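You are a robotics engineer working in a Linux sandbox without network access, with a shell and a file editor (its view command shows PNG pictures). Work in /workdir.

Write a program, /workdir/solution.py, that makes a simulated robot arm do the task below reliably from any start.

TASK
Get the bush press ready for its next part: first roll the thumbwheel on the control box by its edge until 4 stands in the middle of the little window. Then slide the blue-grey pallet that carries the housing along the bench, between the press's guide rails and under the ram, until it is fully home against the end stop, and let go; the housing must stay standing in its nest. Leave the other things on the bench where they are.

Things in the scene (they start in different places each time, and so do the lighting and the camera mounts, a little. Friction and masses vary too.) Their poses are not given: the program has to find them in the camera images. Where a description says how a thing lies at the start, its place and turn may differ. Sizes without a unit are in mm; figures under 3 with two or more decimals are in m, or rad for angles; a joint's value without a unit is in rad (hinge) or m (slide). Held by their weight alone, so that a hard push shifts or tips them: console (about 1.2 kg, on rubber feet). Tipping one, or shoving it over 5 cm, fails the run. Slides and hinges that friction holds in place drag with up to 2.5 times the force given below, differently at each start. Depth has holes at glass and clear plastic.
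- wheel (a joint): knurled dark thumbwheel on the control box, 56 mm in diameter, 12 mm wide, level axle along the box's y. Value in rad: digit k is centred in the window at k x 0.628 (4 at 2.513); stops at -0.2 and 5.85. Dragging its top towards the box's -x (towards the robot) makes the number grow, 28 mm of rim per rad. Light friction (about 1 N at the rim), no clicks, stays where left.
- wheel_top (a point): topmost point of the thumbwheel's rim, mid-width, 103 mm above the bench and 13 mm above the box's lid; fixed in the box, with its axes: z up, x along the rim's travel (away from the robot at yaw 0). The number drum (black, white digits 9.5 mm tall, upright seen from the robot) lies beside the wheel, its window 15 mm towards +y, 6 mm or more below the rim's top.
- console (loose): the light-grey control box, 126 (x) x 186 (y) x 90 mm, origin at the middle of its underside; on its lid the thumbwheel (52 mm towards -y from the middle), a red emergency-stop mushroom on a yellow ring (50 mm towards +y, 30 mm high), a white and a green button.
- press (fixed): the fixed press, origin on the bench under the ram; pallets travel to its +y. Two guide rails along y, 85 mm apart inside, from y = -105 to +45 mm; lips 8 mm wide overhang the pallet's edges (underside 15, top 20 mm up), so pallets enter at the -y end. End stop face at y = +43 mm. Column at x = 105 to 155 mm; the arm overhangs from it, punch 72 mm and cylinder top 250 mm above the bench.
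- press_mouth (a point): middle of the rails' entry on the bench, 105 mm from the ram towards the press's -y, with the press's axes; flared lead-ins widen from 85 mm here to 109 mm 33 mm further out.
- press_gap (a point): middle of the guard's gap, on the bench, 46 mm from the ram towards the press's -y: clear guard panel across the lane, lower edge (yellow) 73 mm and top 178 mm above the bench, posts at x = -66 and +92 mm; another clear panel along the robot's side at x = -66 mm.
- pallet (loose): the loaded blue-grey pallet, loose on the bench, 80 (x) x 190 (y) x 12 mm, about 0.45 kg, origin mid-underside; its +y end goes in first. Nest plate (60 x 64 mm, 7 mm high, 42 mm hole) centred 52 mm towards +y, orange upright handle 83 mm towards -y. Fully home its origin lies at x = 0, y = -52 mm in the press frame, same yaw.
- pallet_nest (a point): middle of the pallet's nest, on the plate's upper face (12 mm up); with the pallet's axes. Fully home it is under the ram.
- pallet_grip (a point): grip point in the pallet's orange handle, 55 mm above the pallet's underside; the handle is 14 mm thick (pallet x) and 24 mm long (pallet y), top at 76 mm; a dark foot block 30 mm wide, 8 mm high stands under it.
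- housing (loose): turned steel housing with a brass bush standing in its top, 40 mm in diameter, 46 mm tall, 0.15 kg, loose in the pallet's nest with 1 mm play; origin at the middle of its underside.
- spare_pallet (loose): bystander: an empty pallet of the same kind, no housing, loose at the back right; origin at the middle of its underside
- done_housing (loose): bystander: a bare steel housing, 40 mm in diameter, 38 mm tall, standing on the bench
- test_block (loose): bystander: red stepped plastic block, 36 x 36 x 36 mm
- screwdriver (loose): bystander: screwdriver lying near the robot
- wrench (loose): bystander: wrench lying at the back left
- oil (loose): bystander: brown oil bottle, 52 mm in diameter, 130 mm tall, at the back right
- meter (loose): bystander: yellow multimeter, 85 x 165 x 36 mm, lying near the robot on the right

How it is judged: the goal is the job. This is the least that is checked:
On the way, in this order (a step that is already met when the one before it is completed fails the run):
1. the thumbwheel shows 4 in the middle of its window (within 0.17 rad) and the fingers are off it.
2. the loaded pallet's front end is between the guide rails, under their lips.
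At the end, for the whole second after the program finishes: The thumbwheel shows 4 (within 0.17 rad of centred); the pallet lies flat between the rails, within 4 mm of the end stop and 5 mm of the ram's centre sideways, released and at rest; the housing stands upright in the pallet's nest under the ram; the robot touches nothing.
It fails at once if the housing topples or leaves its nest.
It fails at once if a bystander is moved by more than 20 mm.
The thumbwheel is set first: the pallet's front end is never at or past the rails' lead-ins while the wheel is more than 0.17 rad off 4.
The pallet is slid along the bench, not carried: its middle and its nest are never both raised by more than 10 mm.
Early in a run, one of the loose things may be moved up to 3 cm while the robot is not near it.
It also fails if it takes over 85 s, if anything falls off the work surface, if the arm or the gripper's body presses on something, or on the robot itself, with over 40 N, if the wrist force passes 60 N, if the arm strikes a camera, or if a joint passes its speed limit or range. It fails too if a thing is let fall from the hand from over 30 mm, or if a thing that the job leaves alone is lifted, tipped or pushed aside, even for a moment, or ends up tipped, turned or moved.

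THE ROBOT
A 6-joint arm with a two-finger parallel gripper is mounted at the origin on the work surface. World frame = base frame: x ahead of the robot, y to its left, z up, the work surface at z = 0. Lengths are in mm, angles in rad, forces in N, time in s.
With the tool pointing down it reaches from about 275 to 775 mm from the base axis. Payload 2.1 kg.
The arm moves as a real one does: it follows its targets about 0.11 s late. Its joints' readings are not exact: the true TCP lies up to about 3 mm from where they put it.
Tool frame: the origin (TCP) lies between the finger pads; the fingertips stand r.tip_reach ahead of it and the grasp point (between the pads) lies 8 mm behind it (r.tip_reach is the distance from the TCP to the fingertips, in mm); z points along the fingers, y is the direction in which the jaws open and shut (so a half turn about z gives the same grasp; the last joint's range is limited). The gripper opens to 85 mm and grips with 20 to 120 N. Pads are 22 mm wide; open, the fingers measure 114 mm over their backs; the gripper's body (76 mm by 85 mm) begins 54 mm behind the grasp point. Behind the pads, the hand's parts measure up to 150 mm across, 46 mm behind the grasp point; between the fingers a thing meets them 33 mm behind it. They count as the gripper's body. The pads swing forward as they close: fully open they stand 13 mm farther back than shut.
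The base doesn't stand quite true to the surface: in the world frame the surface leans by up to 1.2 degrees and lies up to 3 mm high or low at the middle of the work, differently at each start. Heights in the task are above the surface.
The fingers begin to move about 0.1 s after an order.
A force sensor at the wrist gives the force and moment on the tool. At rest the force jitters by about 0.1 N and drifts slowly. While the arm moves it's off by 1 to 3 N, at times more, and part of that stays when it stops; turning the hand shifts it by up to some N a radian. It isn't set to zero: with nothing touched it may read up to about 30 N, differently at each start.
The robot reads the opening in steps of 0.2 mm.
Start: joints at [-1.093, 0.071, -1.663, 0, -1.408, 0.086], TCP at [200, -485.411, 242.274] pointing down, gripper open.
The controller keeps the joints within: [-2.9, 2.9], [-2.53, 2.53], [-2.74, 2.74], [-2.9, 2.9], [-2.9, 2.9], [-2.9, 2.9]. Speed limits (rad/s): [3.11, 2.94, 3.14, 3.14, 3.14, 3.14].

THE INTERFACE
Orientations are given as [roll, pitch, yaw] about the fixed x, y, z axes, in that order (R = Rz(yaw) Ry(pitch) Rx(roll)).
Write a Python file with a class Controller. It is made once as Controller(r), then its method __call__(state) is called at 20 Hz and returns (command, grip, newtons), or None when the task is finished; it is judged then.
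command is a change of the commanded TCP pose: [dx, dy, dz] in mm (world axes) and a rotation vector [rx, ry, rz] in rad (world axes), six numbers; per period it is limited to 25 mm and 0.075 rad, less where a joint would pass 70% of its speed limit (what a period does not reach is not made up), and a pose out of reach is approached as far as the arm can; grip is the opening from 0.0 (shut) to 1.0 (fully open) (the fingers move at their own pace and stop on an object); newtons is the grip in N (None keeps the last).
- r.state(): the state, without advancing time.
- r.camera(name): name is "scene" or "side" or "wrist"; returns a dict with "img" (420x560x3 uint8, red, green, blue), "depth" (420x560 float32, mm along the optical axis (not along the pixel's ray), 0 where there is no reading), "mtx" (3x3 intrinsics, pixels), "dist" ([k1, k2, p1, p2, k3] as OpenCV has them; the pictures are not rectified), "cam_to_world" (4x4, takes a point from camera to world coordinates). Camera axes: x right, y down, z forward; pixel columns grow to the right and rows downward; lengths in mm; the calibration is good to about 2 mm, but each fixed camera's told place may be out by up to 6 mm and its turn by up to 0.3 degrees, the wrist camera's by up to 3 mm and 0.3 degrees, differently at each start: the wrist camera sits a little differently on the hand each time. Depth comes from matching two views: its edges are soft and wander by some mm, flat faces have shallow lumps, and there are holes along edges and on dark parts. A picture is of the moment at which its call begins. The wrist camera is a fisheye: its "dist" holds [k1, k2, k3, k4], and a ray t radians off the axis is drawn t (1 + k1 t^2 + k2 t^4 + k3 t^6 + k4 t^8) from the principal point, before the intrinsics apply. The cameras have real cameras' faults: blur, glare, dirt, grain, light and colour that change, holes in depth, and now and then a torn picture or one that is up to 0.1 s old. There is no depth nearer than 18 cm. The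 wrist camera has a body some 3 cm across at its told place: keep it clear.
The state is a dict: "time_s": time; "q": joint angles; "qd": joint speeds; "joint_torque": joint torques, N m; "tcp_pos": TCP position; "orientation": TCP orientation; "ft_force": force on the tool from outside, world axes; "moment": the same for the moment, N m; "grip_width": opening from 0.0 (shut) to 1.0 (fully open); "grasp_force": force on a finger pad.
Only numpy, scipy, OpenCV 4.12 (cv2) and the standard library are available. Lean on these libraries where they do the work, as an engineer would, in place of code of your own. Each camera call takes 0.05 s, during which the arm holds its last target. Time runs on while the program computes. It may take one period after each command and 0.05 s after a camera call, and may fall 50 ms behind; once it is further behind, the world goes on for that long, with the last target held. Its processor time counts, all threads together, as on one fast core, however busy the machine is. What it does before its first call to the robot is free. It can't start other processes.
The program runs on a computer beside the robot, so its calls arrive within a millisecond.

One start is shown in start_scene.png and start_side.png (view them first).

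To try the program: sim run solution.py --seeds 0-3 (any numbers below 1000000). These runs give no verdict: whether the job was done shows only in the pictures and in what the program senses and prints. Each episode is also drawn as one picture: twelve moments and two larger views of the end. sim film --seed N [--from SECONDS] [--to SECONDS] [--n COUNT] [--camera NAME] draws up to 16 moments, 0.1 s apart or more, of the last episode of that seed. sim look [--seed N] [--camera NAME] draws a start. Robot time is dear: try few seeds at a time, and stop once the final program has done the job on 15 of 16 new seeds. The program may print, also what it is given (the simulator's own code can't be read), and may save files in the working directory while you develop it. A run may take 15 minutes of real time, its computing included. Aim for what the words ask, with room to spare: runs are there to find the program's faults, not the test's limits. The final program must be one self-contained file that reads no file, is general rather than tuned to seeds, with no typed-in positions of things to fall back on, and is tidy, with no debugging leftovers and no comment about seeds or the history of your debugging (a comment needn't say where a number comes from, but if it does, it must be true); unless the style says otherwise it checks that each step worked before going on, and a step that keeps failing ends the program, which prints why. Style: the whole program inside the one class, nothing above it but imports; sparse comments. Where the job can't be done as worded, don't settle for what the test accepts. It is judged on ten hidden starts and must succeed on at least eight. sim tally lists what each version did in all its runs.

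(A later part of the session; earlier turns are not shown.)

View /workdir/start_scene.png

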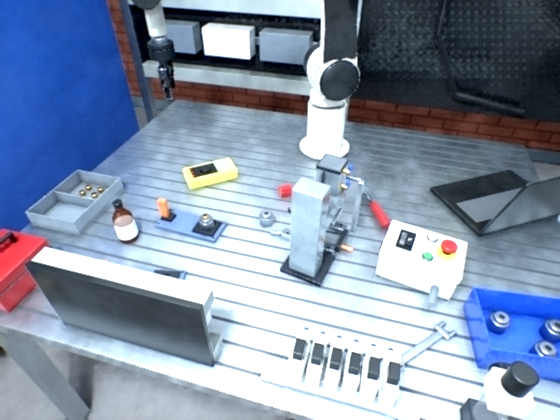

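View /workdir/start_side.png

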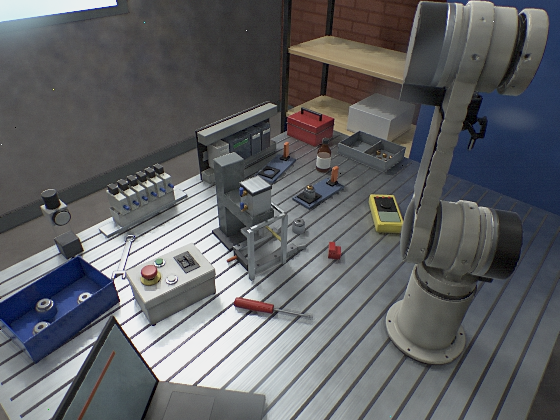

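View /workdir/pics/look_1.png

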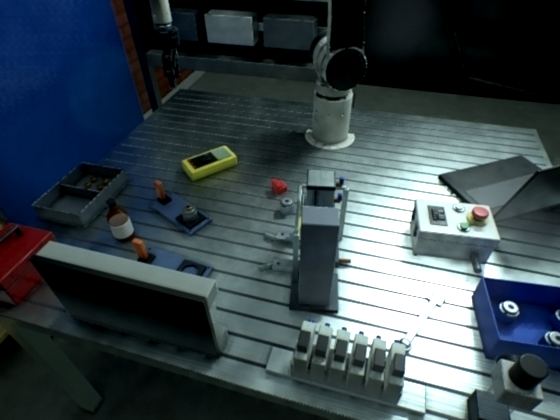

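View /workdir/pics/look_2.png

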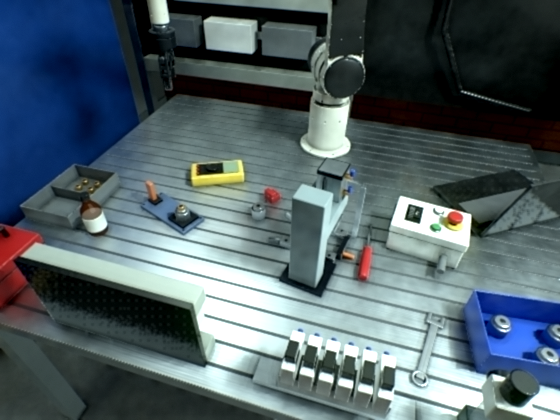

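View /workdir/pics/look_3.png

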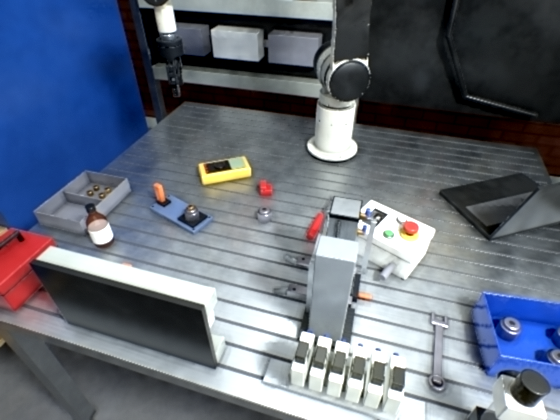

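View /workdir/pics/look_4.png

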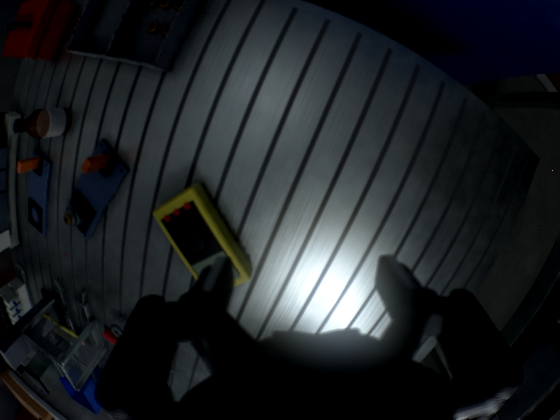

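```bash
cd /workdir; mkdir -p data; cat > dump.py <<'E'
import numpy as np, pickle, os, time
class Controller:
    def __init__(s,r):
        s.r=r
    def __call__(s,st):
        r=s.r
        d={n:[r.camera(n) for i in range(2)] for n in ("scene","side","wrist")}
        d['st']=st
        i=0
        while os.path.exists(f'data/start_{i}.pkl'): i+=1
        pickle.dump(d,open(f'data/start_{i}.pkl','wb'))
        print(i,r.tip_reach,st,[a for a in dir(r) if a[0]!='_'])
        for n in ("scene","side","wrist"):
            c=d[n][0]; print(n,c['mtx'].round(1).tolist(),c['dist'],np.round(c['cam_to_world'],3).tolist())
        return None
E
time sim run dump.py --seeds 0-0; ls data pics
```

```text
seed 0: ran (1.6 s)
  peaks (forces smoothed over 0.04 s; joint_speed as a share of its limit): {'wrist_N': 0.02, 'joint_speed': 0.0}
  printed:
    0 11.0 {'time_s': 0.0, 'q': array([-1.09349844e+00,  7.06276623e-02, -1.66374448e+00,  7.12864689e-05,
           -1.40771158e+00,  8.64954454e-02]), 'qd': array([ 2.09778635e-04, -4.98352092e-04, -6.29773143e-04, -3.19754455e-04,
           -1.43336040e-03,  1.19265021e-05]), 'joint_torque': array([-1.56239714e-01, -2.74177468e+01,  2.14216669e+01, -7.99363914e-01,
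            2.11727977e-02,  3.06526622e-03]), 'tcp_pos': array([ 199.93697475, -485.24008862,  242.03422497]), 'orientation': array([-3.14156500e+00,  4.95306232e-04, -1.18000547e+00]), 'ft_force': array([  4.43895908,   8.41527093, -14.08815256]), 'moment': array([ 0.27057228, -0.01720294,  0.07559329]), 'grasp_force': 0.0, 'grip_width': 1.0007259953161591} ['IKError', 'camera', 'state', 'tip_reach']
    scene [[372.6, 0.0, 279.5], [0.0, 372.6, 209.5], [0.0, 0.0, 1.0]] [-0.05  0.06  0.    0.    0.  ] [[-0.254, 0.624, -0.739, 1233.391], [0.967, 0.179, -0.182, 140.088], [0.018, -0.76, -0.649, 726.755], [0.0, 0.0, 0.0, 1.0]]
    side [[400.7, 0.0, 279.5], [0.0, 400.7, 209.5], [0.0, 0.0, 1.0]] [0. 0. 0. 0. 0.] [[-0.766, -0.38, 0.518, -110.84], [-0.643, 0.468, -0.606, 690.862], [-0.012, -0.798, -0.603, 809.719], [0.0, 0.0, 0.0, 1.0]]
    wrist [[262.2, 0.0, 289.0], [0.0, 262.3, 208.8], [0.0, 0.0, 1.0]] [-2.321e-02 -4.000e-04 -7.000e-05 -5.300e-04] [[-0.924, -0.364, -0.115, 239.737], [-0.382, 0.881, 0.278, -550.791], [0.001, 0.301, -0.954, 373.182], [0.0, 0.0, 0.0, 1.0]]
1 run
data:
start_0.pkl

pics:
look_1.png
look_2.png
look_3.png
look_4.png

real	0m5.955s
user	0m0.039s
sys	0m0.008s
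```

```bash
cd /workdir; sed -i '/print(/d;/for n in ("scene","side","wrist"):$/d' dump.py; for s in 1 2 3 4 5 6 7 8 9 10 11; do sim run dump.py --seeds $s | head -1; done
cat > util.py <<'E'
import numpy as np, cv2, pickle
def rays(c,fish):
    h,w=c['depth'].shape
    uv=np.stack(np.meshgrid(np.arange(w),np.arange(h)),-1).reshape(-1,1,2).astype(np.float64)
    if fish: n=cv2.fisheye.undistortPoints(uv,c['mtx'],np.array(c['dist']))
    else: n=cv2.undistortPoints(uv,c['mtx'],np.array(c['dist']))
    return np.concatenate([n.reshape(h,w,2),np.ones((h,w,1))],-1)
def cloud(c):
    P=rays(c,len(c['dist'])==4)*c['depth'][...,None]
    T=c['cam_to_world']
    return P@T[:3,:3].T+T[:3,3], c['depth']>0
def top(cs,x0=150,x1=900,y0=-550,y1=550,res=2,rad=1):
    W=int((y1-y0)/res);H=int((x1-x0)/res)
    img=np.zeros((H,W,3),np.uint8);hm=np.full((H,W),-20.,np.float32)
    Ps=[];Cs=[]
    for c in cs:
        P,ok=cloud(c);Ps.append(P[ok]);Cs.append(c['img'][ok])
    P=np.concatenate(Ps);C=np.concatenate(Cs)
    m=P[:,2]<300;P=P[m];C=C[m]
    o=np.argsort(P[:,2]);P=P[o];C=C[o]
    i=((x1-P[:,0])/res).astype(int);j=((y1-P[:,1])/res).astype(int)
    m=(i>=0)&(i<H)&(j>=0)&(j<W)
    img[i[m],j[m]]=C[m][:,::-1];hm[i[m],j[m]]=P[m,2]
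    return img,hm
def cm(h,a,b): return cv2.applyColorMap(np.clip((h-a)/(b-a)*255,0,255).astype(np.uint8),cv2.COLORMAP_TURBO)
E
cat > v.py <<'E'
from util import *
R=[]
for k in (0,1,3):
    d=pickle.load(open(f'data/start_{k}.pkl','rb'))
    a,h=top([d['scene'][0],d['side'][0]],res=2.5)
    b,h1=top([d['scene'][0]],res=2.5);b,h2=top([d['side'][0]],res=2.5)
    R.append(np.hstack([a,cm(h1,-20,260),cm(h2,-20,260)]))
cv2.imwrite('pics/t.png',np.vstack(R))
R=[pickle.load(open(f'data/start_{k}.pkl','rb'))['side'][0]['img'][100:380,80:420,::-1] for k in range(12)]
cv2.imwrite('pics/u.png',np.vstack([np.hstack(R[i:i+4]) for i in (0,4,8)]))
E
python3 v.py
```

View /workdir/pics/t.png

View /workdir/pics/u.png

```text
seed 1: ran (1.6 s)
seed 2: ran (1.6 s)
seed 3: ran (1.6 s)
seed 4: ran (1.6 s)
seed 5: ran (1.6 s)
seed 6: ran (1.6 s)
seed 7: ran (1.6 s)
seed 8: ran (1.6 s)
seed 9: ran (1.6 s)
seed 10: ran (1.6 s)
seed 11: ran (1.6 s)
```

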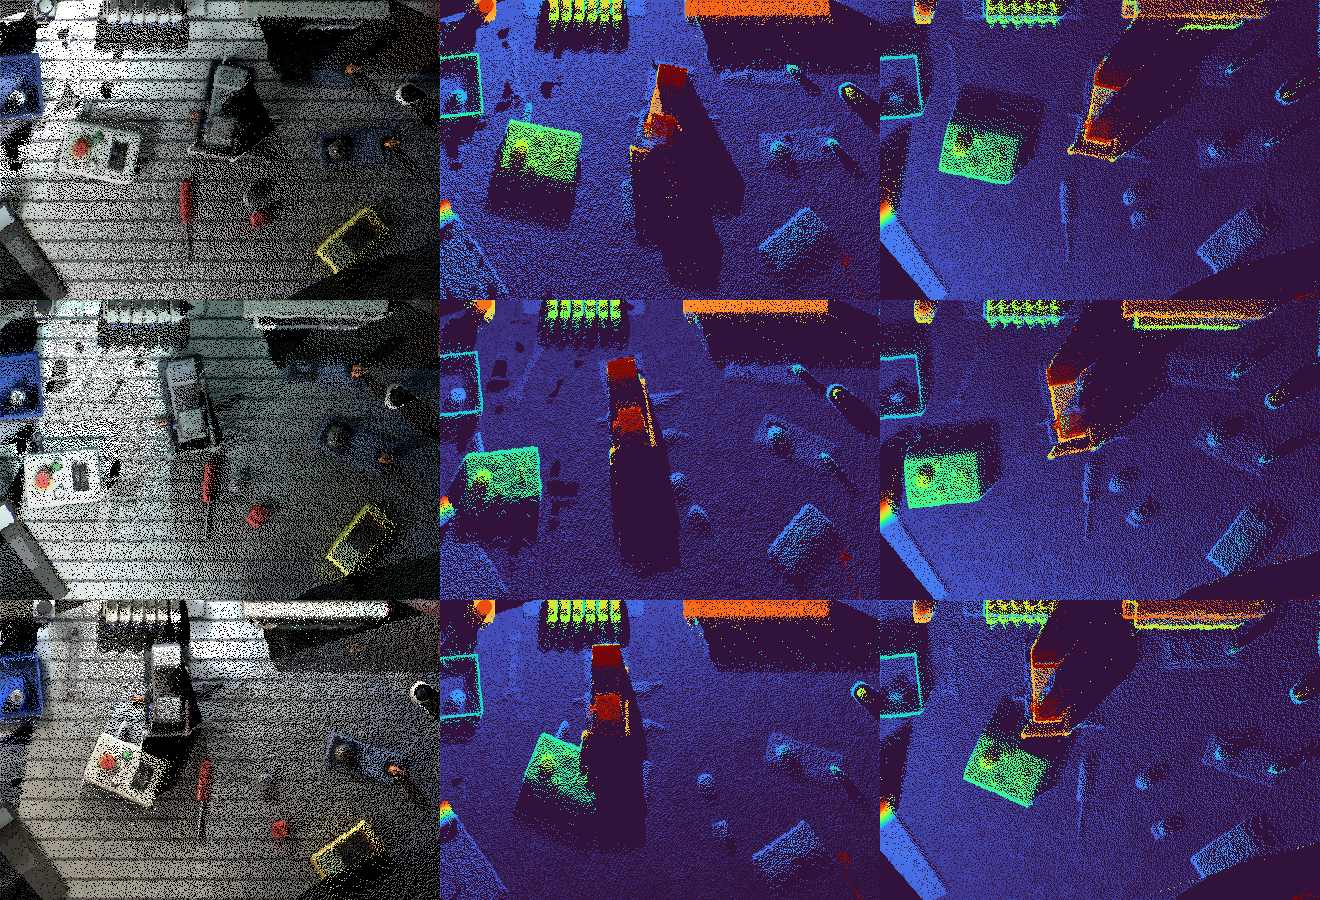

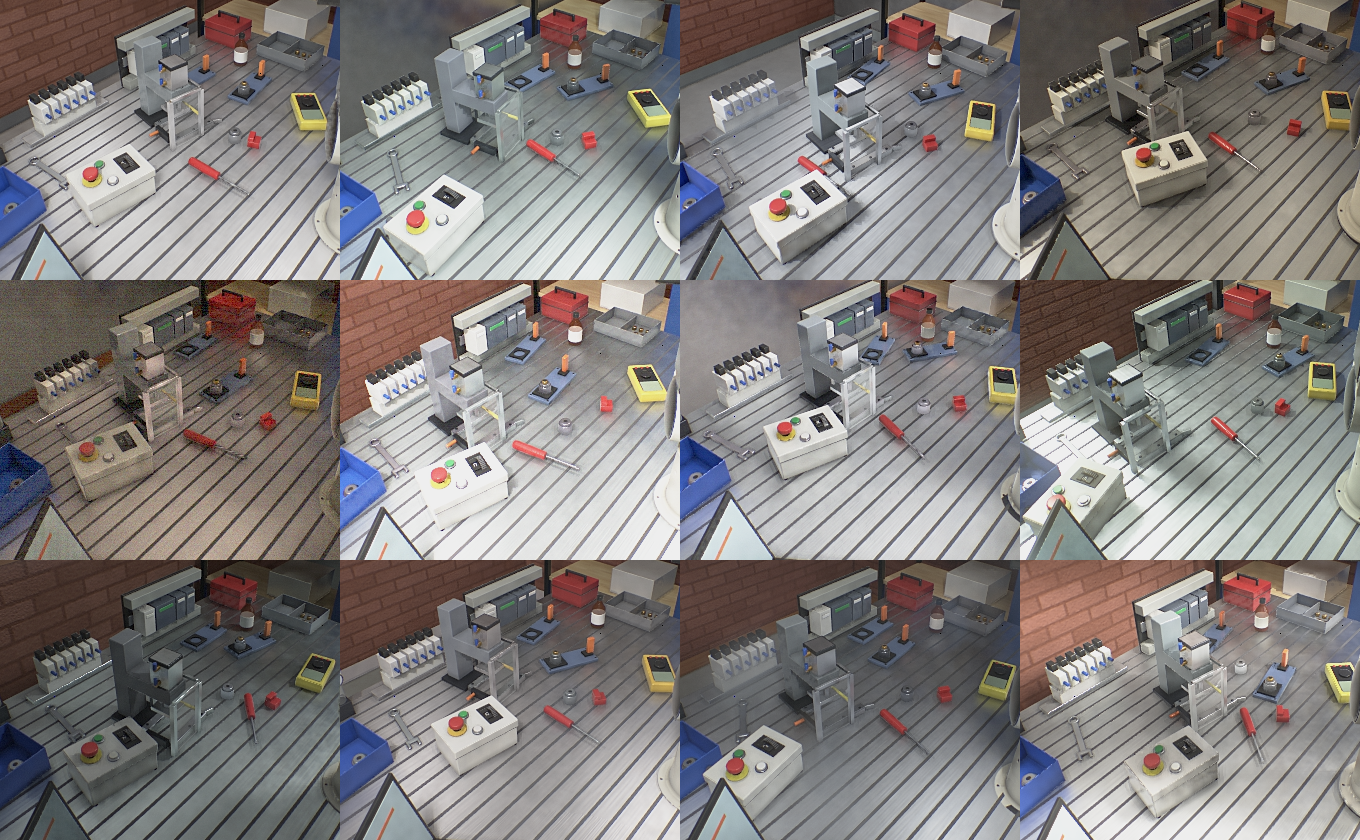

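```bash
cd /workdir; cat > v2.py <<'E'
from util import *
from scipy import ndimage as ni
def plane(P):
    m=(abs(P[:,2])<25)&(P[:,0]>200)&(P[:,0]<800)&(abs(P[:,1])<450)
    Q=P[m];A=np.c_[Q[:,:2],np.ones(len(Q))];k=np.ones(len(Q),bool)
    for t in (12,8,5,4,3,3):
        p=np.linalg.lstsq(A[k],Q[k,2],rcond=None)[0];r=Q[:,2]-A@p;k=abs(r)<t
    return p,np.median(abs(r))
for k in range(12):
    d=pickle.load(open(f'data/start_{k}.pkl','rb'))
    out=[]
    for n in ('scene','side','wrist'):
        P,ok=cloud(d[n][0]);P=P[ok];p,s=plane(P)
        out.append(f"{n} {np.degrees(p[0]):.2f} {np.degrees(p[1]):.2f} z={p@[500,0,1]:.1f} s={s:.1f}")
    print(k,out)
    P,ok=cloud(d['side'][0]);P=P[ok];p,s=plane(P);h=P[:,2]-P[:,:2]@p[:2]-p[2]
    m=(h>215)&(h<320)&(P[:,0]>350)&(P[:,0]<850)&(abs(P[:,1])<300)
    print(np.histogram(h[m],np.arange(215,320,5))[0])
E
python3 v2.py
python3 - <<'E'
import sys;sys.path.insert(0,'/workdir')
from util import *
from scipy.spatial.transform import Rotation as Ro
for k in range(4):
    d=pickle.load(open(f'/workdir/data/start_{k}.pkl','rb'));st=d['st']
    T=np.eye(4);T[:3,:3]=Ro.from_euler('xyz',st['orientation']).as_matrix();T[:3,3]=st['tcp_pos']
    print((np.linalg.inv(T)@d['wrist'][0]['cam_to_world']).round(3),d['wrist'][0]['mtx'][:2].round(1),d['wrist'][0]['dist'])
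E
```

```text
0 ['scene -0.16 0.84 z=6.5 s=1.6', 'side -0.25 0.72 z=-3.7 s=1.5', 'wrist 0.17 0.64 z=4.9 s=0.9']
[ 77  75  85  79  80  94 240  88  77  93   0   0   0   0   0   0   0   0
   0   0]
1 ['scene -0.88 0.06 z=-4.1 s=1.6', 'side -1.05 -0.08 z=-0.8 s=1.5', 'wrist -0.92 -0.13 z=0.6 s=0.8']
[ 81  80  88  86  89 109 298  84 110 109   0   0   0   0   0   0   0   0
   0   0]
2 ['scene 0.09 1.01 z=0.8 s=1.5', 'side 0.39 0.89 z=4.3 s=1.5', 'wrist 0.06 0.58 z=-2.5 s=0.8']
[ 85  99  86  98 104 103 269 129 109 104   0   0   0   0   0   0   0   0
   0   0]
3 ['scene 1.10 0.20 z=-5.1 s=1.6', 'side 1.23 0.09 z=2.0 s=1.5', 'wrist 1.21 0.29 z=-0.3 s=0.8']
[ 87  86  79  85  93 113 206 172  91 129   1   0   0   0   0   0   0   0
   0   0]
4 ['scene -0.78 -0.24 z=7.7 s=1.5', 'side -0.84 -0.12 z=-3.2 s=1.5', 'wrist -0.65 -0.26 z=1.2 s=0.7']
[ 86  83  78  94  85 105 154 199  66 119   0   0   0   0   0   0   0   0
   0   0]
5 ['scene -0.24 0.93 z=2.2 s=1.6', 'side -0.04 1.15 z=-1.1 s=1.6', 'wrist -0.05 0.80 z=-2.2 s=0.8']
[ 94  91  97  85  93 118 159 258  81 141   0   0   0   0   0   0   0   0
   0   0]
6 ['scene -0.71 0.27 z=3.7 s=1.6', 'side -0.62 0.12 z=7.1 s=1.4', 'wrist -0.77 0.16 z=4.7 s=0.8']
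[ 77  78  93  80 111 112 268  80  83 107   3   0   0   0   0   0   0   0
   0   0]
7 ['scene 0.34 0.97 z=5.5 s=1.5', 'side 0.51 0.95 z=-0.3 s=1.5', 'wrist 0.41 0.89 z=2.2 s=0.8']
[103  93  96 108 116 126 219 278 103 143   0   0   0   0   0   0   0   0
   0   0]
8 ['scene -0.33 -0.27 z=-0.8 s=1.7', 'side -0.49 -0.21 z=3.5 s=1.5', 'wrist -0.56 -0.29 z=-1.4 s=0.8']
[108  94 105 102 106 131 347 134 185  59   0   0   0   0   0   0   0   0
   0   0]
9 ['scene -0.77 -0.20 z=0.4 s=1.6', 'side -0.94 -0.19 z=-12.7 s=1.6', 'wrist -0.77 -0.73 z=-2.0 s=0.8']
[ 78  68  82  83  89 101 165 161  77 104   0   0   0   0   0   0   0   0
   0   0]
10 ['scene -0.71 0.59 z=1.0 s=1.6', 'side -0.80 0.56 z=1.3 s=1.5', 'wrist -0.66 0.33 z=1.0 s=0.7']
[ 85  94  87 100  98 108 281 129  80 146   0   0   0   0   0   0   0   0
   0   0]
11 ['scene 0.29 -0.52 z=-0.7 s=1.6', 'side 0.45 -0.35 z=2.8 s=1.5', 'wrist 0.19 -0.58 z=-6.2 s=0.8']
[ 89  81  96  90  95 106 266  94 131  61   0   0   0   0   0   0   0   0
   0   0]
[[ 1.00000e-03 -9.54000e-01 -3.01000e-01  7.57040e+01]
 [ 1.00000e+00  1.00000e-03  1.00000e-03 -1.18330e+01]
 [-1.00000e-03 -3.01000e-01  9.54000e-01 -1.31185e+02]
 [ 0.00000e+00  0.00000e+00  0.00000e+00  1.00000e+00]] [[262.2   0.  289. ]
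 [  0.  262.3 208.8]] [-2.321e-02 -4.000e-04 -7.000e-05 -5.300e-04]
[[ 1.0000e-03 -9.5400e-01 -3.0100e-01  7.5710e+01]
 [ 1.0000e+00  1.0000e-03  1.0000e-03 -1.1835e+01]
 [-1.0000e-03 -3.0100e-01  9.5400e-01 -1.3120e+02]
 [ 0.0000e+00  0.0000e+00  0.0000e+00  1.0000e+00]] [[262.2   0.  289. ]
 [  0.  262.3 208.8]] [-2.321e-02 -4.000e-04 -7.000e-05 -5.300e-04]
[[ 1.00000e-03 -9.54000e-01 -3.01000e-01  7.57110e+01]
 [ 1.00000e+00  1.00000e-03  1.00000e-03 -1.18300e+01]
 [-1.00000e-03 -3.01000e-01  9.54000e-01 -1.31194e+02]
 [ 0.00000e+00  0.00000e+00  0.00000e+00  1.00000e+00]] [[262.2   0.  289. ]
 [  0.  262.3 208.8]] [-2.321e-02 -4.000e-04 -7.000e-05 -5.300e-04]
[[ 1.00000e-03 -9.54000e-01 -3.01000e-01  7.57040e+01]
 [ 1.00000e+00  1.00000e-03  1.00000e-03 -1.18310e+01]
 [-1.00000e-03 -3.01000e-01  9.54000e-01 -1.31188e+02]
 [ 0.00000e+00  0.00000e+00  0.00000e+00  1.00000e+00]] [[262.2   0.  289. ]
 [  0.  262.3 208.8]] [-2.321e-02 -4.000e-04 -7.000e-05 -5.300e-04]
```

```bash
cd /workdir; cat > v3.py <<'E'
from util import *
from scipy import ndimage as ni
def plane(P):
    m=(abs(P[:,2])<25)&(P[:,0]>200)&(P[:,0]<800)&(abs(P[:,1])<450)
    Q=P[m];A=np.c_[Q[:,:2],np.ones(len(Q))];k=np.ones(len(Q),bool)
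    for t in (12,8,5,4,3,3):
        p=np.linalg.lstsq(A[k],Q[k,2],rcond=None)[0];r=Q[:,2]-A@p;k=abs(r)<t
    return p
def coarse(cams):
    Ps=[];Cs=[]
    for c in cams:
        P,ok=cloud(c);P=P[ok];p=plane(P);P[:,2]-=P[:,:2]@p[:2]+p[2];Ps.append(P);Cs.append(c['img'][ok])
    P=np.concatenate(Ps);C=np.concatenate(Cs).astype(float)
    def blobs(m,op,res=3):
        g=np.zeros((300,400),np.uint8);i=((P[m,0]-100)/res).astype(int);j=((P[m,1]+600)/res).astype(int)
        k=(i>=0)&(i<300)&(j>=0)&(j<400);g[i[k],j[k]]=1
        g=cv2.morphologyEx(g,cv2.MORPH_CLOSE,np.ones((3,3),np.uint8))
        if op:g=cv2.morphologyEx(g,cv2.MORPH_OPEN,cv2.getStructuringElement(2,(op,op)))
        l,n=ni.label(g);o=[]
        for a in range(1,n+1):
            q=(np.argwhere(l==a)+.5)*res+[100,-600];o.append(q)
        return sorted(o,key=len,reverse=True)
    con=[cv2.minAreaRect(q.astype(np.float32)) for q in blobs((P[:,2]>82)&(P[:,2]<125),15)]
    pr=[cv2.minAreaRect(q.astype(np.float32)) for q in blobs((P[:,2]>243)&(P[:,2]<268),9)]
    org=(C[:,0]>1.35*C[:,1])&(C[:,1]>1.15*C[:,2])&(P[:,2]>40)&(P[:,2]<85)
    ha=[(q.mean(0).round(),len(q)) for q in blobs(org,0)][:4]
    return con,pr,ha
if __name__=='__main__':
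  f=lambda L:[np.round([*r[0],*r[1],r[2]]).astype(int).tolist() for r in L]
  for k in range(12):
    d=pickle.load(open(f'data/start_{k}.pkl','rb'))
    con,pr,ha=coarse([d['scene'][0],d['side'][0]])
    print(k,f(con),f(pr),[(a.tolist(),b) for a,b in ha])
E
python3 v3.py
```

```text
0 [[519, 299, 191, 136, 78], [861, 195, 50, 177, 2], [814, -576, 111, 45, 0]] [[705, -27, 75, 64, 72], [578, -1, 70, 66, 76]] [([729.0, -331.0], 72), ([542.0, -430.0], 58), ([880.0, -558.0], 21), ([910.0, -558.0], 20)]
1 [[456, 393, 138, 188, 6], [829, -574, 135, 48, 0], [865, 180, 141, 45, 90]] [[721, 94, 69, 72, 0], [592, 75, 71, 69, 14]] [([724.0, -344.0], 83), ([504.0, -415.0], 77), ([912.0, -554.0], 9), ([744.0, -388.0], 3)]
2 [[425, 356, 191, 130, 82], [862, 192, 183, 51, 90], [814, -572, 54, 111, 90]] [[629, 81, 77, 65, 76], [504, 103, 71, 63, 76], [109, 15, 15, 39, 0]] [([812.0, -372.0], 52), ([488.0, -418.0], 43), ([492.0, -443.0], 13), ([504.0, -470.0], 1)]
3 [[476, 237, 186, 132, 67], [829, -574, 48, 141, 90], [862, 237, 95, 52, 85], [862, 156, 59, 41, 76]] [[628, 132, 66, 68, 5], [757, 134, 61, 73, 4]] [([475.0, -441.0], 77), ([790.0, -553.0], 72), ([876.0, -555.0], 51), ([778.0, -339.0], 47)]
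4 [[534, 312, 186, 135, 73], [865, 190, 180, 51, 90], [820, -576, 117, 45, 0]] [[732, 69, 75, 60, 90], [605, 92, 69, 62, 79]] [([834.0, -560.0], 159), ([533.0, -265.0], 57), ([764.0, -592.0], 18), ([799.0, -405.0], 14)]
5 [[448, 328, 185, 138, 72], [829, -574, 141, 48, 0], [864, 228, 81, 48, 90], [860, 126, 45, 42, 90]] [[582, 166, 72, 66, 90], [710, 150, 73, 64, 77]] [([569.0, -250.0], 66), ([890.0, -559.0], 46), ([797.0, -361.0], 21), ([808.0, -384.0], 5)]
6 [[543, 254, 191, 135, 70], [862, 195, 183, 51, 90], [823, -573, 123, 51, 0]] [[589, 63, 69, 75, 0], [718, 52, 78, 63, 90]] [([549.0, -456.0], 54), ([774.0, -345.0], 14), ([303.0, -348.0], 7), ([328.0, -394.0], 3)]
7 [[500, 473, 133, 192, 15], [804, -574, 96, 48, 0], [864, 234, 99, 48, 90]] [[697, 223, 74, 60, 79], [569, 240, 68, 67, 74]] [([458.0, -454.0], 58), ([757.0, -332.0], 52), ([351.0, -334.0], 4), ([732.0, -352.0], 3)]
8 [[492, 345, 187, 142, 81], [860, 200, 162, 48, 90], [823, -574, 48, 135, 90]] [[619, 167, 66, 76, 5], [490, 159, 69, 75, 90]] [([734.0, -370.0], 74), ([547.0, -435.0], 45), ([552.0, -464.0], 9), ([740.0, -404.0], 6)]
9 [[496, 269, 195, 134, 80], [868, 204, 177, 51, 90], [790, -573, 63, 51, 0]] [[775, 97, 61, 81, 5], [645, 86, 66, 71, 6], [109, 8, 36, 15, 90]] [([285.0, -340.0], 95), ([518.0, -281.0], 77), ([778.0, -368.0], 26), ([863.0, -552.0], 18)]
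10 [[509, 425, 133, 193, 9], [865, 200, 186, 51, 90], [832, -572, 135, 54, 0]] [[570, 164, 78, 66, 90], [695, 141, 75, 57, 82]] [([643.0, -317.0], 61), ([795.0, -379.0], 31), ([823.0, -398.0], 6), ([628.0, -332.0], 3)]
11 [[400, 274, 196, 133, 77], [864, 178, 150, 48, 90], [814, -574, 48, 105, 90]] [[656, 22, 84, 60, 90], [530, 51, 69, 66, 90], [109, 3, 33, 15, 90]] [([770.0, -364.0], 55), ([446.0, -283.0], 43), ([864.0, -558.0], 19), ([783.0, -555.0], 13)]
```

```bash
cd /workdir; cat > ex1.py <<'E'
import numpy as np, pickle, os, sys, cv2
from scipy.spatial.transform import Rotation as Ro
from scipy import ndimage as ni
E
sed -n '2,/^def top/p' util.py | head -n -1 >> ex1.py; sed -n '3,/^if __name/p' v3.py | head -n -1 >> ex1.py
cat >> ex1.py <<'E'
def down(y): return Ro.from_euler('xyz',[np.pi,0,y])
def R2(a): return np.array([[np.cos(a),-np.sin(a)],[np.sin(a),np.cos(a)]])
class Controller:
    def __init__(s,r):
        s.r=r;s.g=s.run();s.grip=1.;s.D={}
    def __call__(s,st):
        s.st=st
        c=next(s.g,None)
        if c is None:
            i=0
            while os.path.exists(f'data/ex_{i}.pkl'): i+=1
            pickle.dump(s.D,open(f'data/ex_{i}.pkl','wb'));return None
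        return c,s.grip,40
    def step(s,p,R):
        c=np.r_[p-s.p,(R*s.R.inv()).as_rotvec()];s.p=p;s.R=R;return c
    def move(s,p,R,v=300,w=1.0):
        p=np.array(p,float);p0=s.p;R0=s.R;rv=(R*R0.inv()).as_rotvec()
        n=int(max(np.linalg.norm(p-p0)/v*1.5,np.linalg.norm(rv)/w*1.5,.4)*20)+1
        for i in range(1,n+1):
            u=i/n;u=u*u*(3-2*u)
            yield s.step(p0+(p-p0)*u,Ro.from_rotvec(rv*u)*R0)
    def snap(s,n):
        for i in range(7): yield np.zeros(6)
        s.D[n]=(s.r.camera('wrist'),s.r.state())
        print(n,round(s.st['time_s'],2),(s.st['tcp_pos']-s.p).round(2),s.st['q'].round(2),s.st['ft_force'].round(1))
    def run(s):
        s.p=s.st['tcp_pos'].copy();s.R=Ro.from_euler('xyz',s.st['orientation'])
        cams=[s.r.camera('scene'),s.r.camera('side')];s.D['fixed']=cams
        con,pr,ha=coarse(cams)
        c,(a,b),t=con[0];t=np.radians(t+(90 if a>b else 0));t=(t+np.pi/2)%np.pi-np.pi/2
        wh=np.array(c)+R2(t)@[0,-52]
        A,B=sorted([np.array(q[0]) for q in pr[:2]],key=lambda q:q[0]);py=np.arctan2(*(B-A)[::-1])
        s.D['c']=(wh,t,A,py)
        yield from s.move([*s.p[:2],330],s.R)
        yield from s.move([*(A+R2(py)@[0,-330]),300],down(py-np.pi/2))
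        yield from s.snap('pal')
        yield from s.move([*(A+R2(py)@[0,-300]),180],down(py-np.pi/2))
        yield from s.snap('pal2')
        yield from s.move([*(A+R2(py)@[0,-150]),110],down(py-np.pi/2))
        yield from s.snap('pr1')
        yield from s.move([*(A+R2(py)@[0,-150]),200],down(py-np.pi/2))
        yield from s.snap('pr2')
        yield from s.move([*(A+R2(py)@[0,-150]),320],down(py-np.pi/2))
        yield from s.move([*(A+R2(py)@[0,-30]),320],down(py-np.pi/2))
        yield from s.snap('pr3')
        s.grip=0
        yield from s.move([*(wh+R2(t)@[-70,0]),320],down(t))
        yield from s.move([*(wh+R2(t)@[-70,0]),190],down(t))
        yield from s.snap('c1')
        yield from s.move([*(wh+R2(t)@[-76,0]),130],down(t))
        yield from s.snap('c2')
        yield from s.move([*(wh+R2(t)@[0,0]),135],down(t))
        yield from s.snap('c3')
E
sim run ex1.py --seeds 0; sim run ex1.py --seeds 4
cat > v4.py <<'E'
from util import *
import sys
D=pickle.load(open(f'data/ex_{sys.argv[1]}.pkl','rb'))
g=lambda i:(255*(i/255)**.7).astype(np.uint8)[...,::-1]
R=[g(D[n][0]['img']) for n in ('pal','pal2','pr1','pr2','pr3','c1','c2','c3')]+[cm(cloud(D['pr1'][0])[0][...,2]*(D['pr1'][0]['depth']>0),-10,60)]
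cv2.imwrite(f'pics/t{sys.argv[1]}.png',np.vstack([np.hstack(R[i:i+3]) for i in (0,3,6)]))
E
python3 v4.py 0; python3 v4.py 1
```

View /workdir/pics/t0.png

View /workdir/pics/t1.png

```text
seed 0: ran (14.22 s, 0.07 s of it while the program computed)
  peaks (forces smoothed over 0.04 s; joint_speed as a share of its limit): {'wrist_N': 1.62, 'joint_speed': 0.31}
  printed:
    pal 2.77 [-0.1  -0.04  0.12] [-0.49  0.28 -1.31 -0.   -1.55  1.29] [  6.1   7.9 -14.5]
    pal2 3.82 [ 0.08 -0.44  0.52] [-0.44  0.3  -1.53 -0.   -1.31  1.34] [  6.    7.8 -14.3]
    pr1 5.07 [-0.01 -0.67  0.48] [-0.18  0.29 -1.68 -0.   -1.16  1.6 ] [  5.8   7.5 -14.4]
    pr2 5.97 [-0.14 -0.39 -0.2 ] [-0.18  0.21 -1.59 -0.   -1.34  1.6 ] [  6.1   7.5 -14.2]
    pr3 7.67 [-0.12 -0.7   0.11] [ 0.03  0.19 -1.38 -0.   -1.57  1.81] [  6.1   7.9 -14.6]
    c1 11.17 [ 0.16 -0.2   0.28] [ 0.62  0.06 -1.78 -0.   -1.3   0.81] [  1.4   7.7 -14.4]
    c2 12.02 [ 0.07 -0.22  0.21] [ 0.63  0.11 -1.85 -0.   -1.18  0.82] [  2.    7.6 -14.4]
    c3 12.87 [-0.14  0.1   0.88] [ 0.53  0.26 -1.67 -0.   -1.21  0.72] [  1.8   7.8 -14. ]
seed 0 drawn, picture: /workdir/pics/film_13_0.png
1 run
seed 4: ran (14.39 s, 0.09 s of it while the program computed)
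  peaks (forces smoothed over 0.04 s; joint_speed as a share of its limit): {'wrist_N': 1.63, 'joint_speed': 0.3}
  printed:
    pal 3.14 [-0.09 -0.03  0.35] [-0.33  0.24 -1.37 -0.   -1.54  1.45] [-10.1  -0.   -2.8]
    pal2 4.19 [ 0.05 -0.35  0.26] [-0.27  0.27 -1.56 -0.   -1.31  1.5 ] [-10.1  -0.4  -3.1]
    pr1 5.44 [-0.08 -0.69  0.27] [-0.02  0.33 -1.64 -0.   -1.17  1.76] [-10.1   0.1  -2.8]
    pr2 6.34 [-0.04 -0.43 -0.09] [-0.02  0.25 -1.55 -0.   -1.34  1.76] [-10.   -0.3  -2.9]
    pr3 8.04 [-0.05 -0.72 -0.15] [ 0.18  0.28 -1.27 -0.   -1.59  1.95] [-9.8  0.3 -3.2]
    c1 11.34 [-0.02 -0.26  0.13] [ 0.65  0.13 -1.71 -0.   -1.31  0.96] [-9.1 -1.3 -2.7]
    c2 12.19 [ 0.12 -0.22  0.25] [ 0.65  0.17 -1.78 -0.   -1.19  0.97] [-8.8 -1.2 -3. ]
    c3 13.04 [-0.2   0.16  0.73] [ 0.55  0.31 -1.61 -0.   -1.22  0.86] [-8.8 -1.5 -2.8]
seed 4 drawn, picture: /workdir/pics/film_14_4.png
1 run
```

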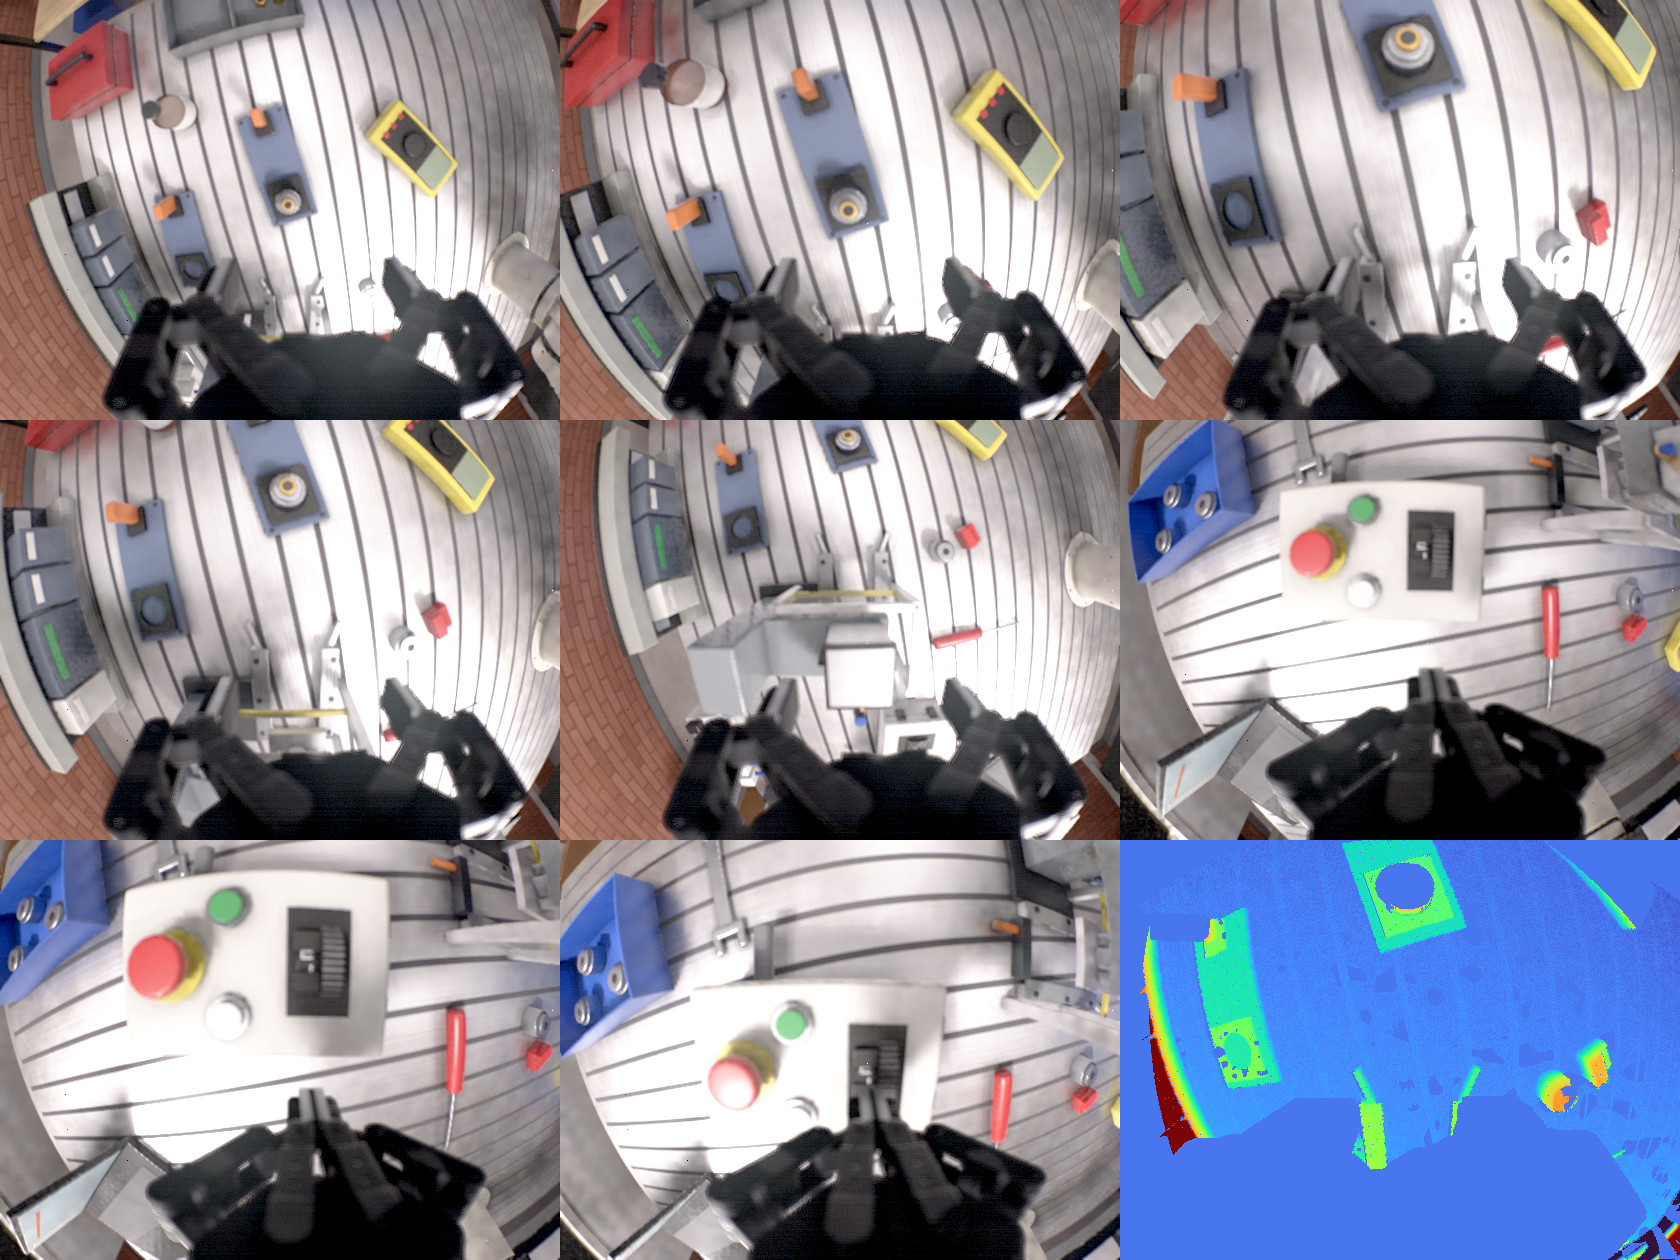

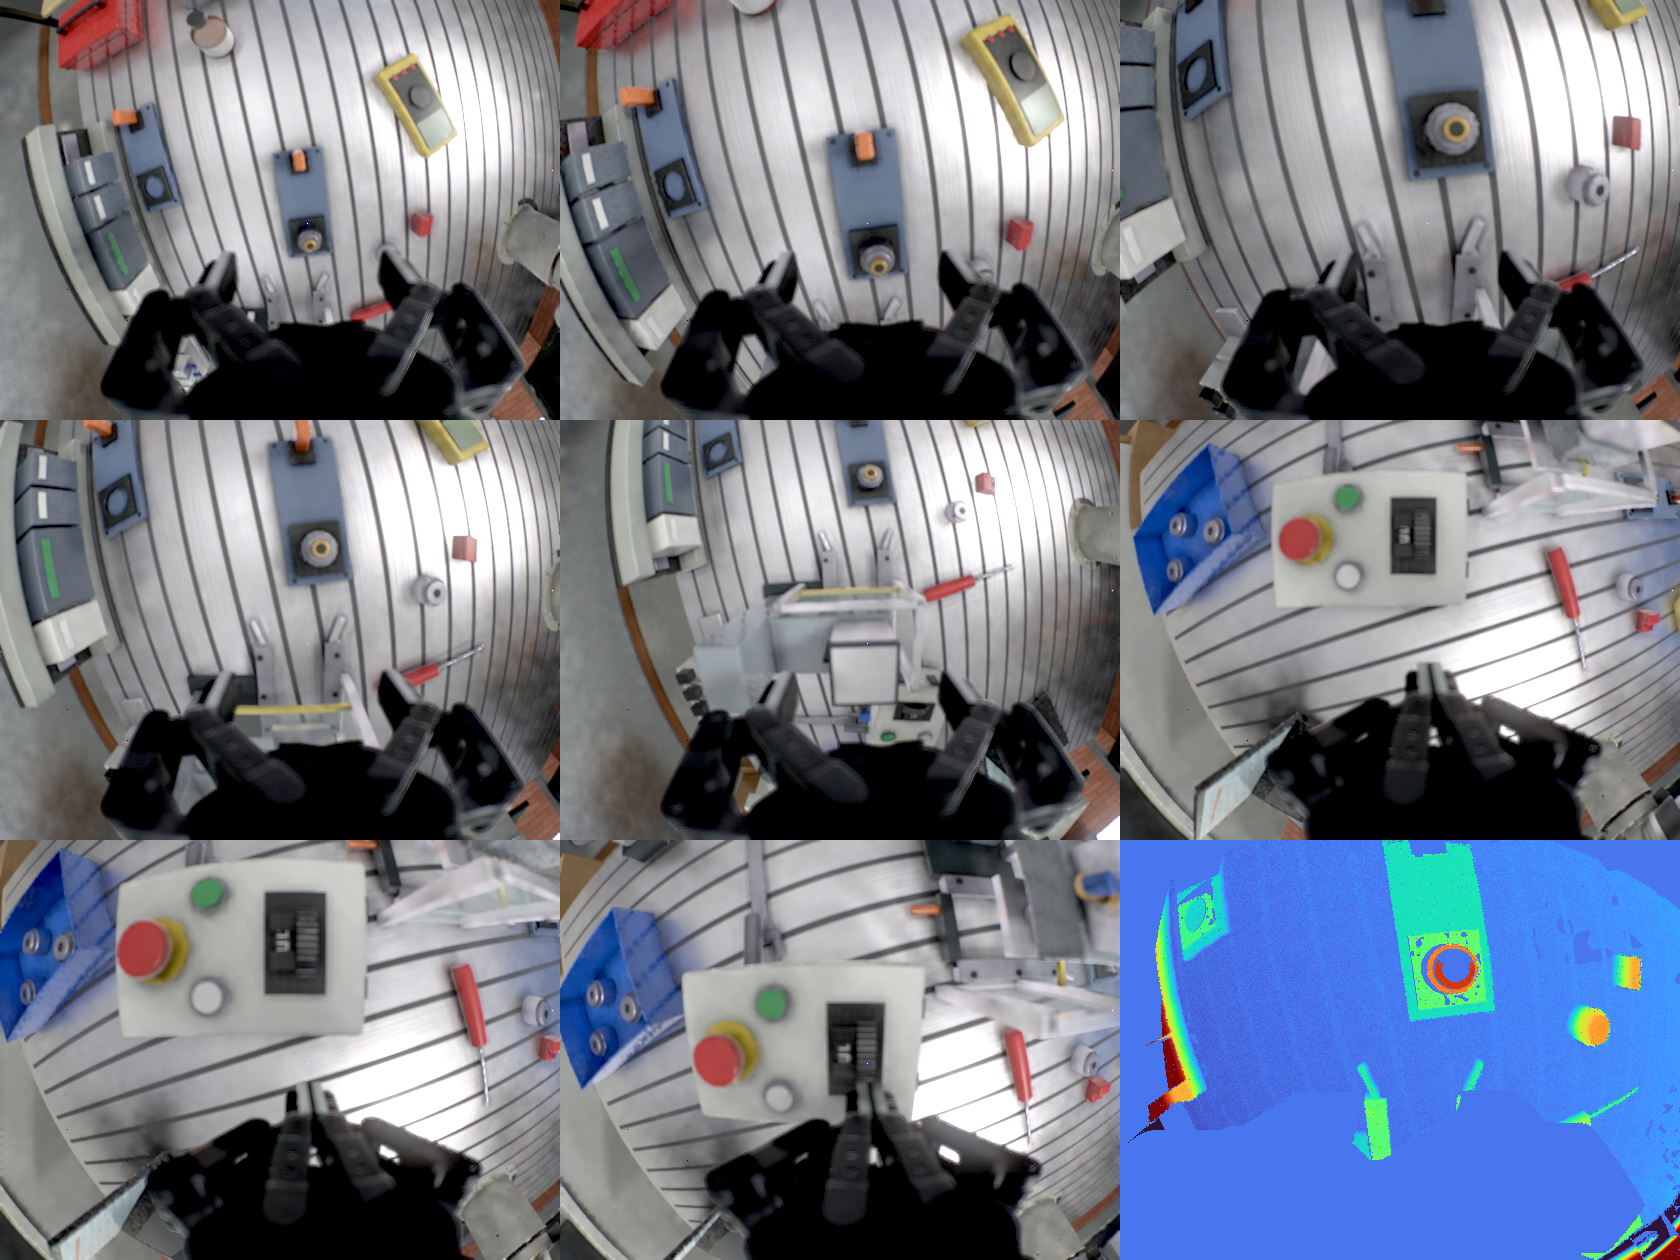

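```bash
cd /workdir; cat >> util.py <<'E'
def R2(a): return np.array([[np.cos(a),-np.sin(a)],[np.sin(a),np.cos(a)]])
def proj(c,P):
    T=c['cam_to_world'];Q=(P-T[:3,3])@T[:3,:3]
    uv=cv2.fisheye.distortPoints((Q[...,:2]/Q[...,2:]).reshape(-1,1,2),c['mtx'],np.array(c['dist']))
    return uv.reshape(P.shape[:-1]+(2,)).astype(np.float32)
def ortho(c,o,t,z,hx,hy,res):
    X,Y=np.meshgrid(np.arange(hx,-hx,-res),np.arange(hy,-hy,-res),indexing='ij')
    P=np.dstack([np.dstack([X,Y])@R2(t).T+o,np.full(X.shape,z)])
    return cv2.remap(c['img'],proj(c,P),None,cv2.INTER_CUBIC)
E
cat > v5.py <<'E'
from util import *
R=[]
for k in (0,1):
    D=pickle.load(open(f'data/ex_{k}.pkl','rb'));wh,t,A,py=D['c']
    R.append(np.hstack([ortho(D[n][0],wh+R2(t)@[0,8],t,97,45,35,.2)[...,::-1] for n in ('c1','c2','c3')]))
    print(D['c2'][0]['mtx'],D['c2'][0]['dist'])
cv2.imwrite('pics/t.png',(255*(np.vstack(R)/255)**.6).astype(np.uint8))
R=[]
for k in (0,1):
    D=pickle.load(open(f'data/ex_{k}.pkl','rb'));wh,t,A,py=D['c']
    r=[]
    for n,o,a,hi in (('pr2',A+R2(py)@[0,-100],py,40),('pr3',A+R2(py)@[0,-100],py,40),('c1',wh+R2(t)@[0,50],t,130)):
        P,ok=cloud(D[n][0]);P=P[ok];Q=(P[:,:2]-o)@R2(a);h=np.full((260,260),-50.)
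        i=(130-Q).astype(int);m=((i>=0)&(i<260)).all(1);np.maximum.at(h,(i[m,0],i[m,1]),P[m,2])
        h=np.where(h==-50,cv2.dilate(h,np.ones((2,2))),h)
        r.append(cv2.resize(cm(h,hi-50,hi),None,fx=2,fy=2,interpolation=0))
    R.append(np.hstack(r))
cv2.imwrite('pics/u.png',np.vstack(R))
E
python3 v5.py
```

View /workdir/pics/t.png

View /workdir/pics/u.png

```text
[[262.1675   0.     288.9605]
 [  0.     262.2725 208.8175]
 [  0.       0.       1.    ]] [-2.321e-02 -4.000e-04 -7.000e-05 -5.300e-04]
[[262.1675   0.     288.9605]
 [  0.     262.2725 208.8175]
 [  0.       0.       1.    ]] [-2.321e-02 -4.000e-04 -7.000e-05 -5.300e-04]
```

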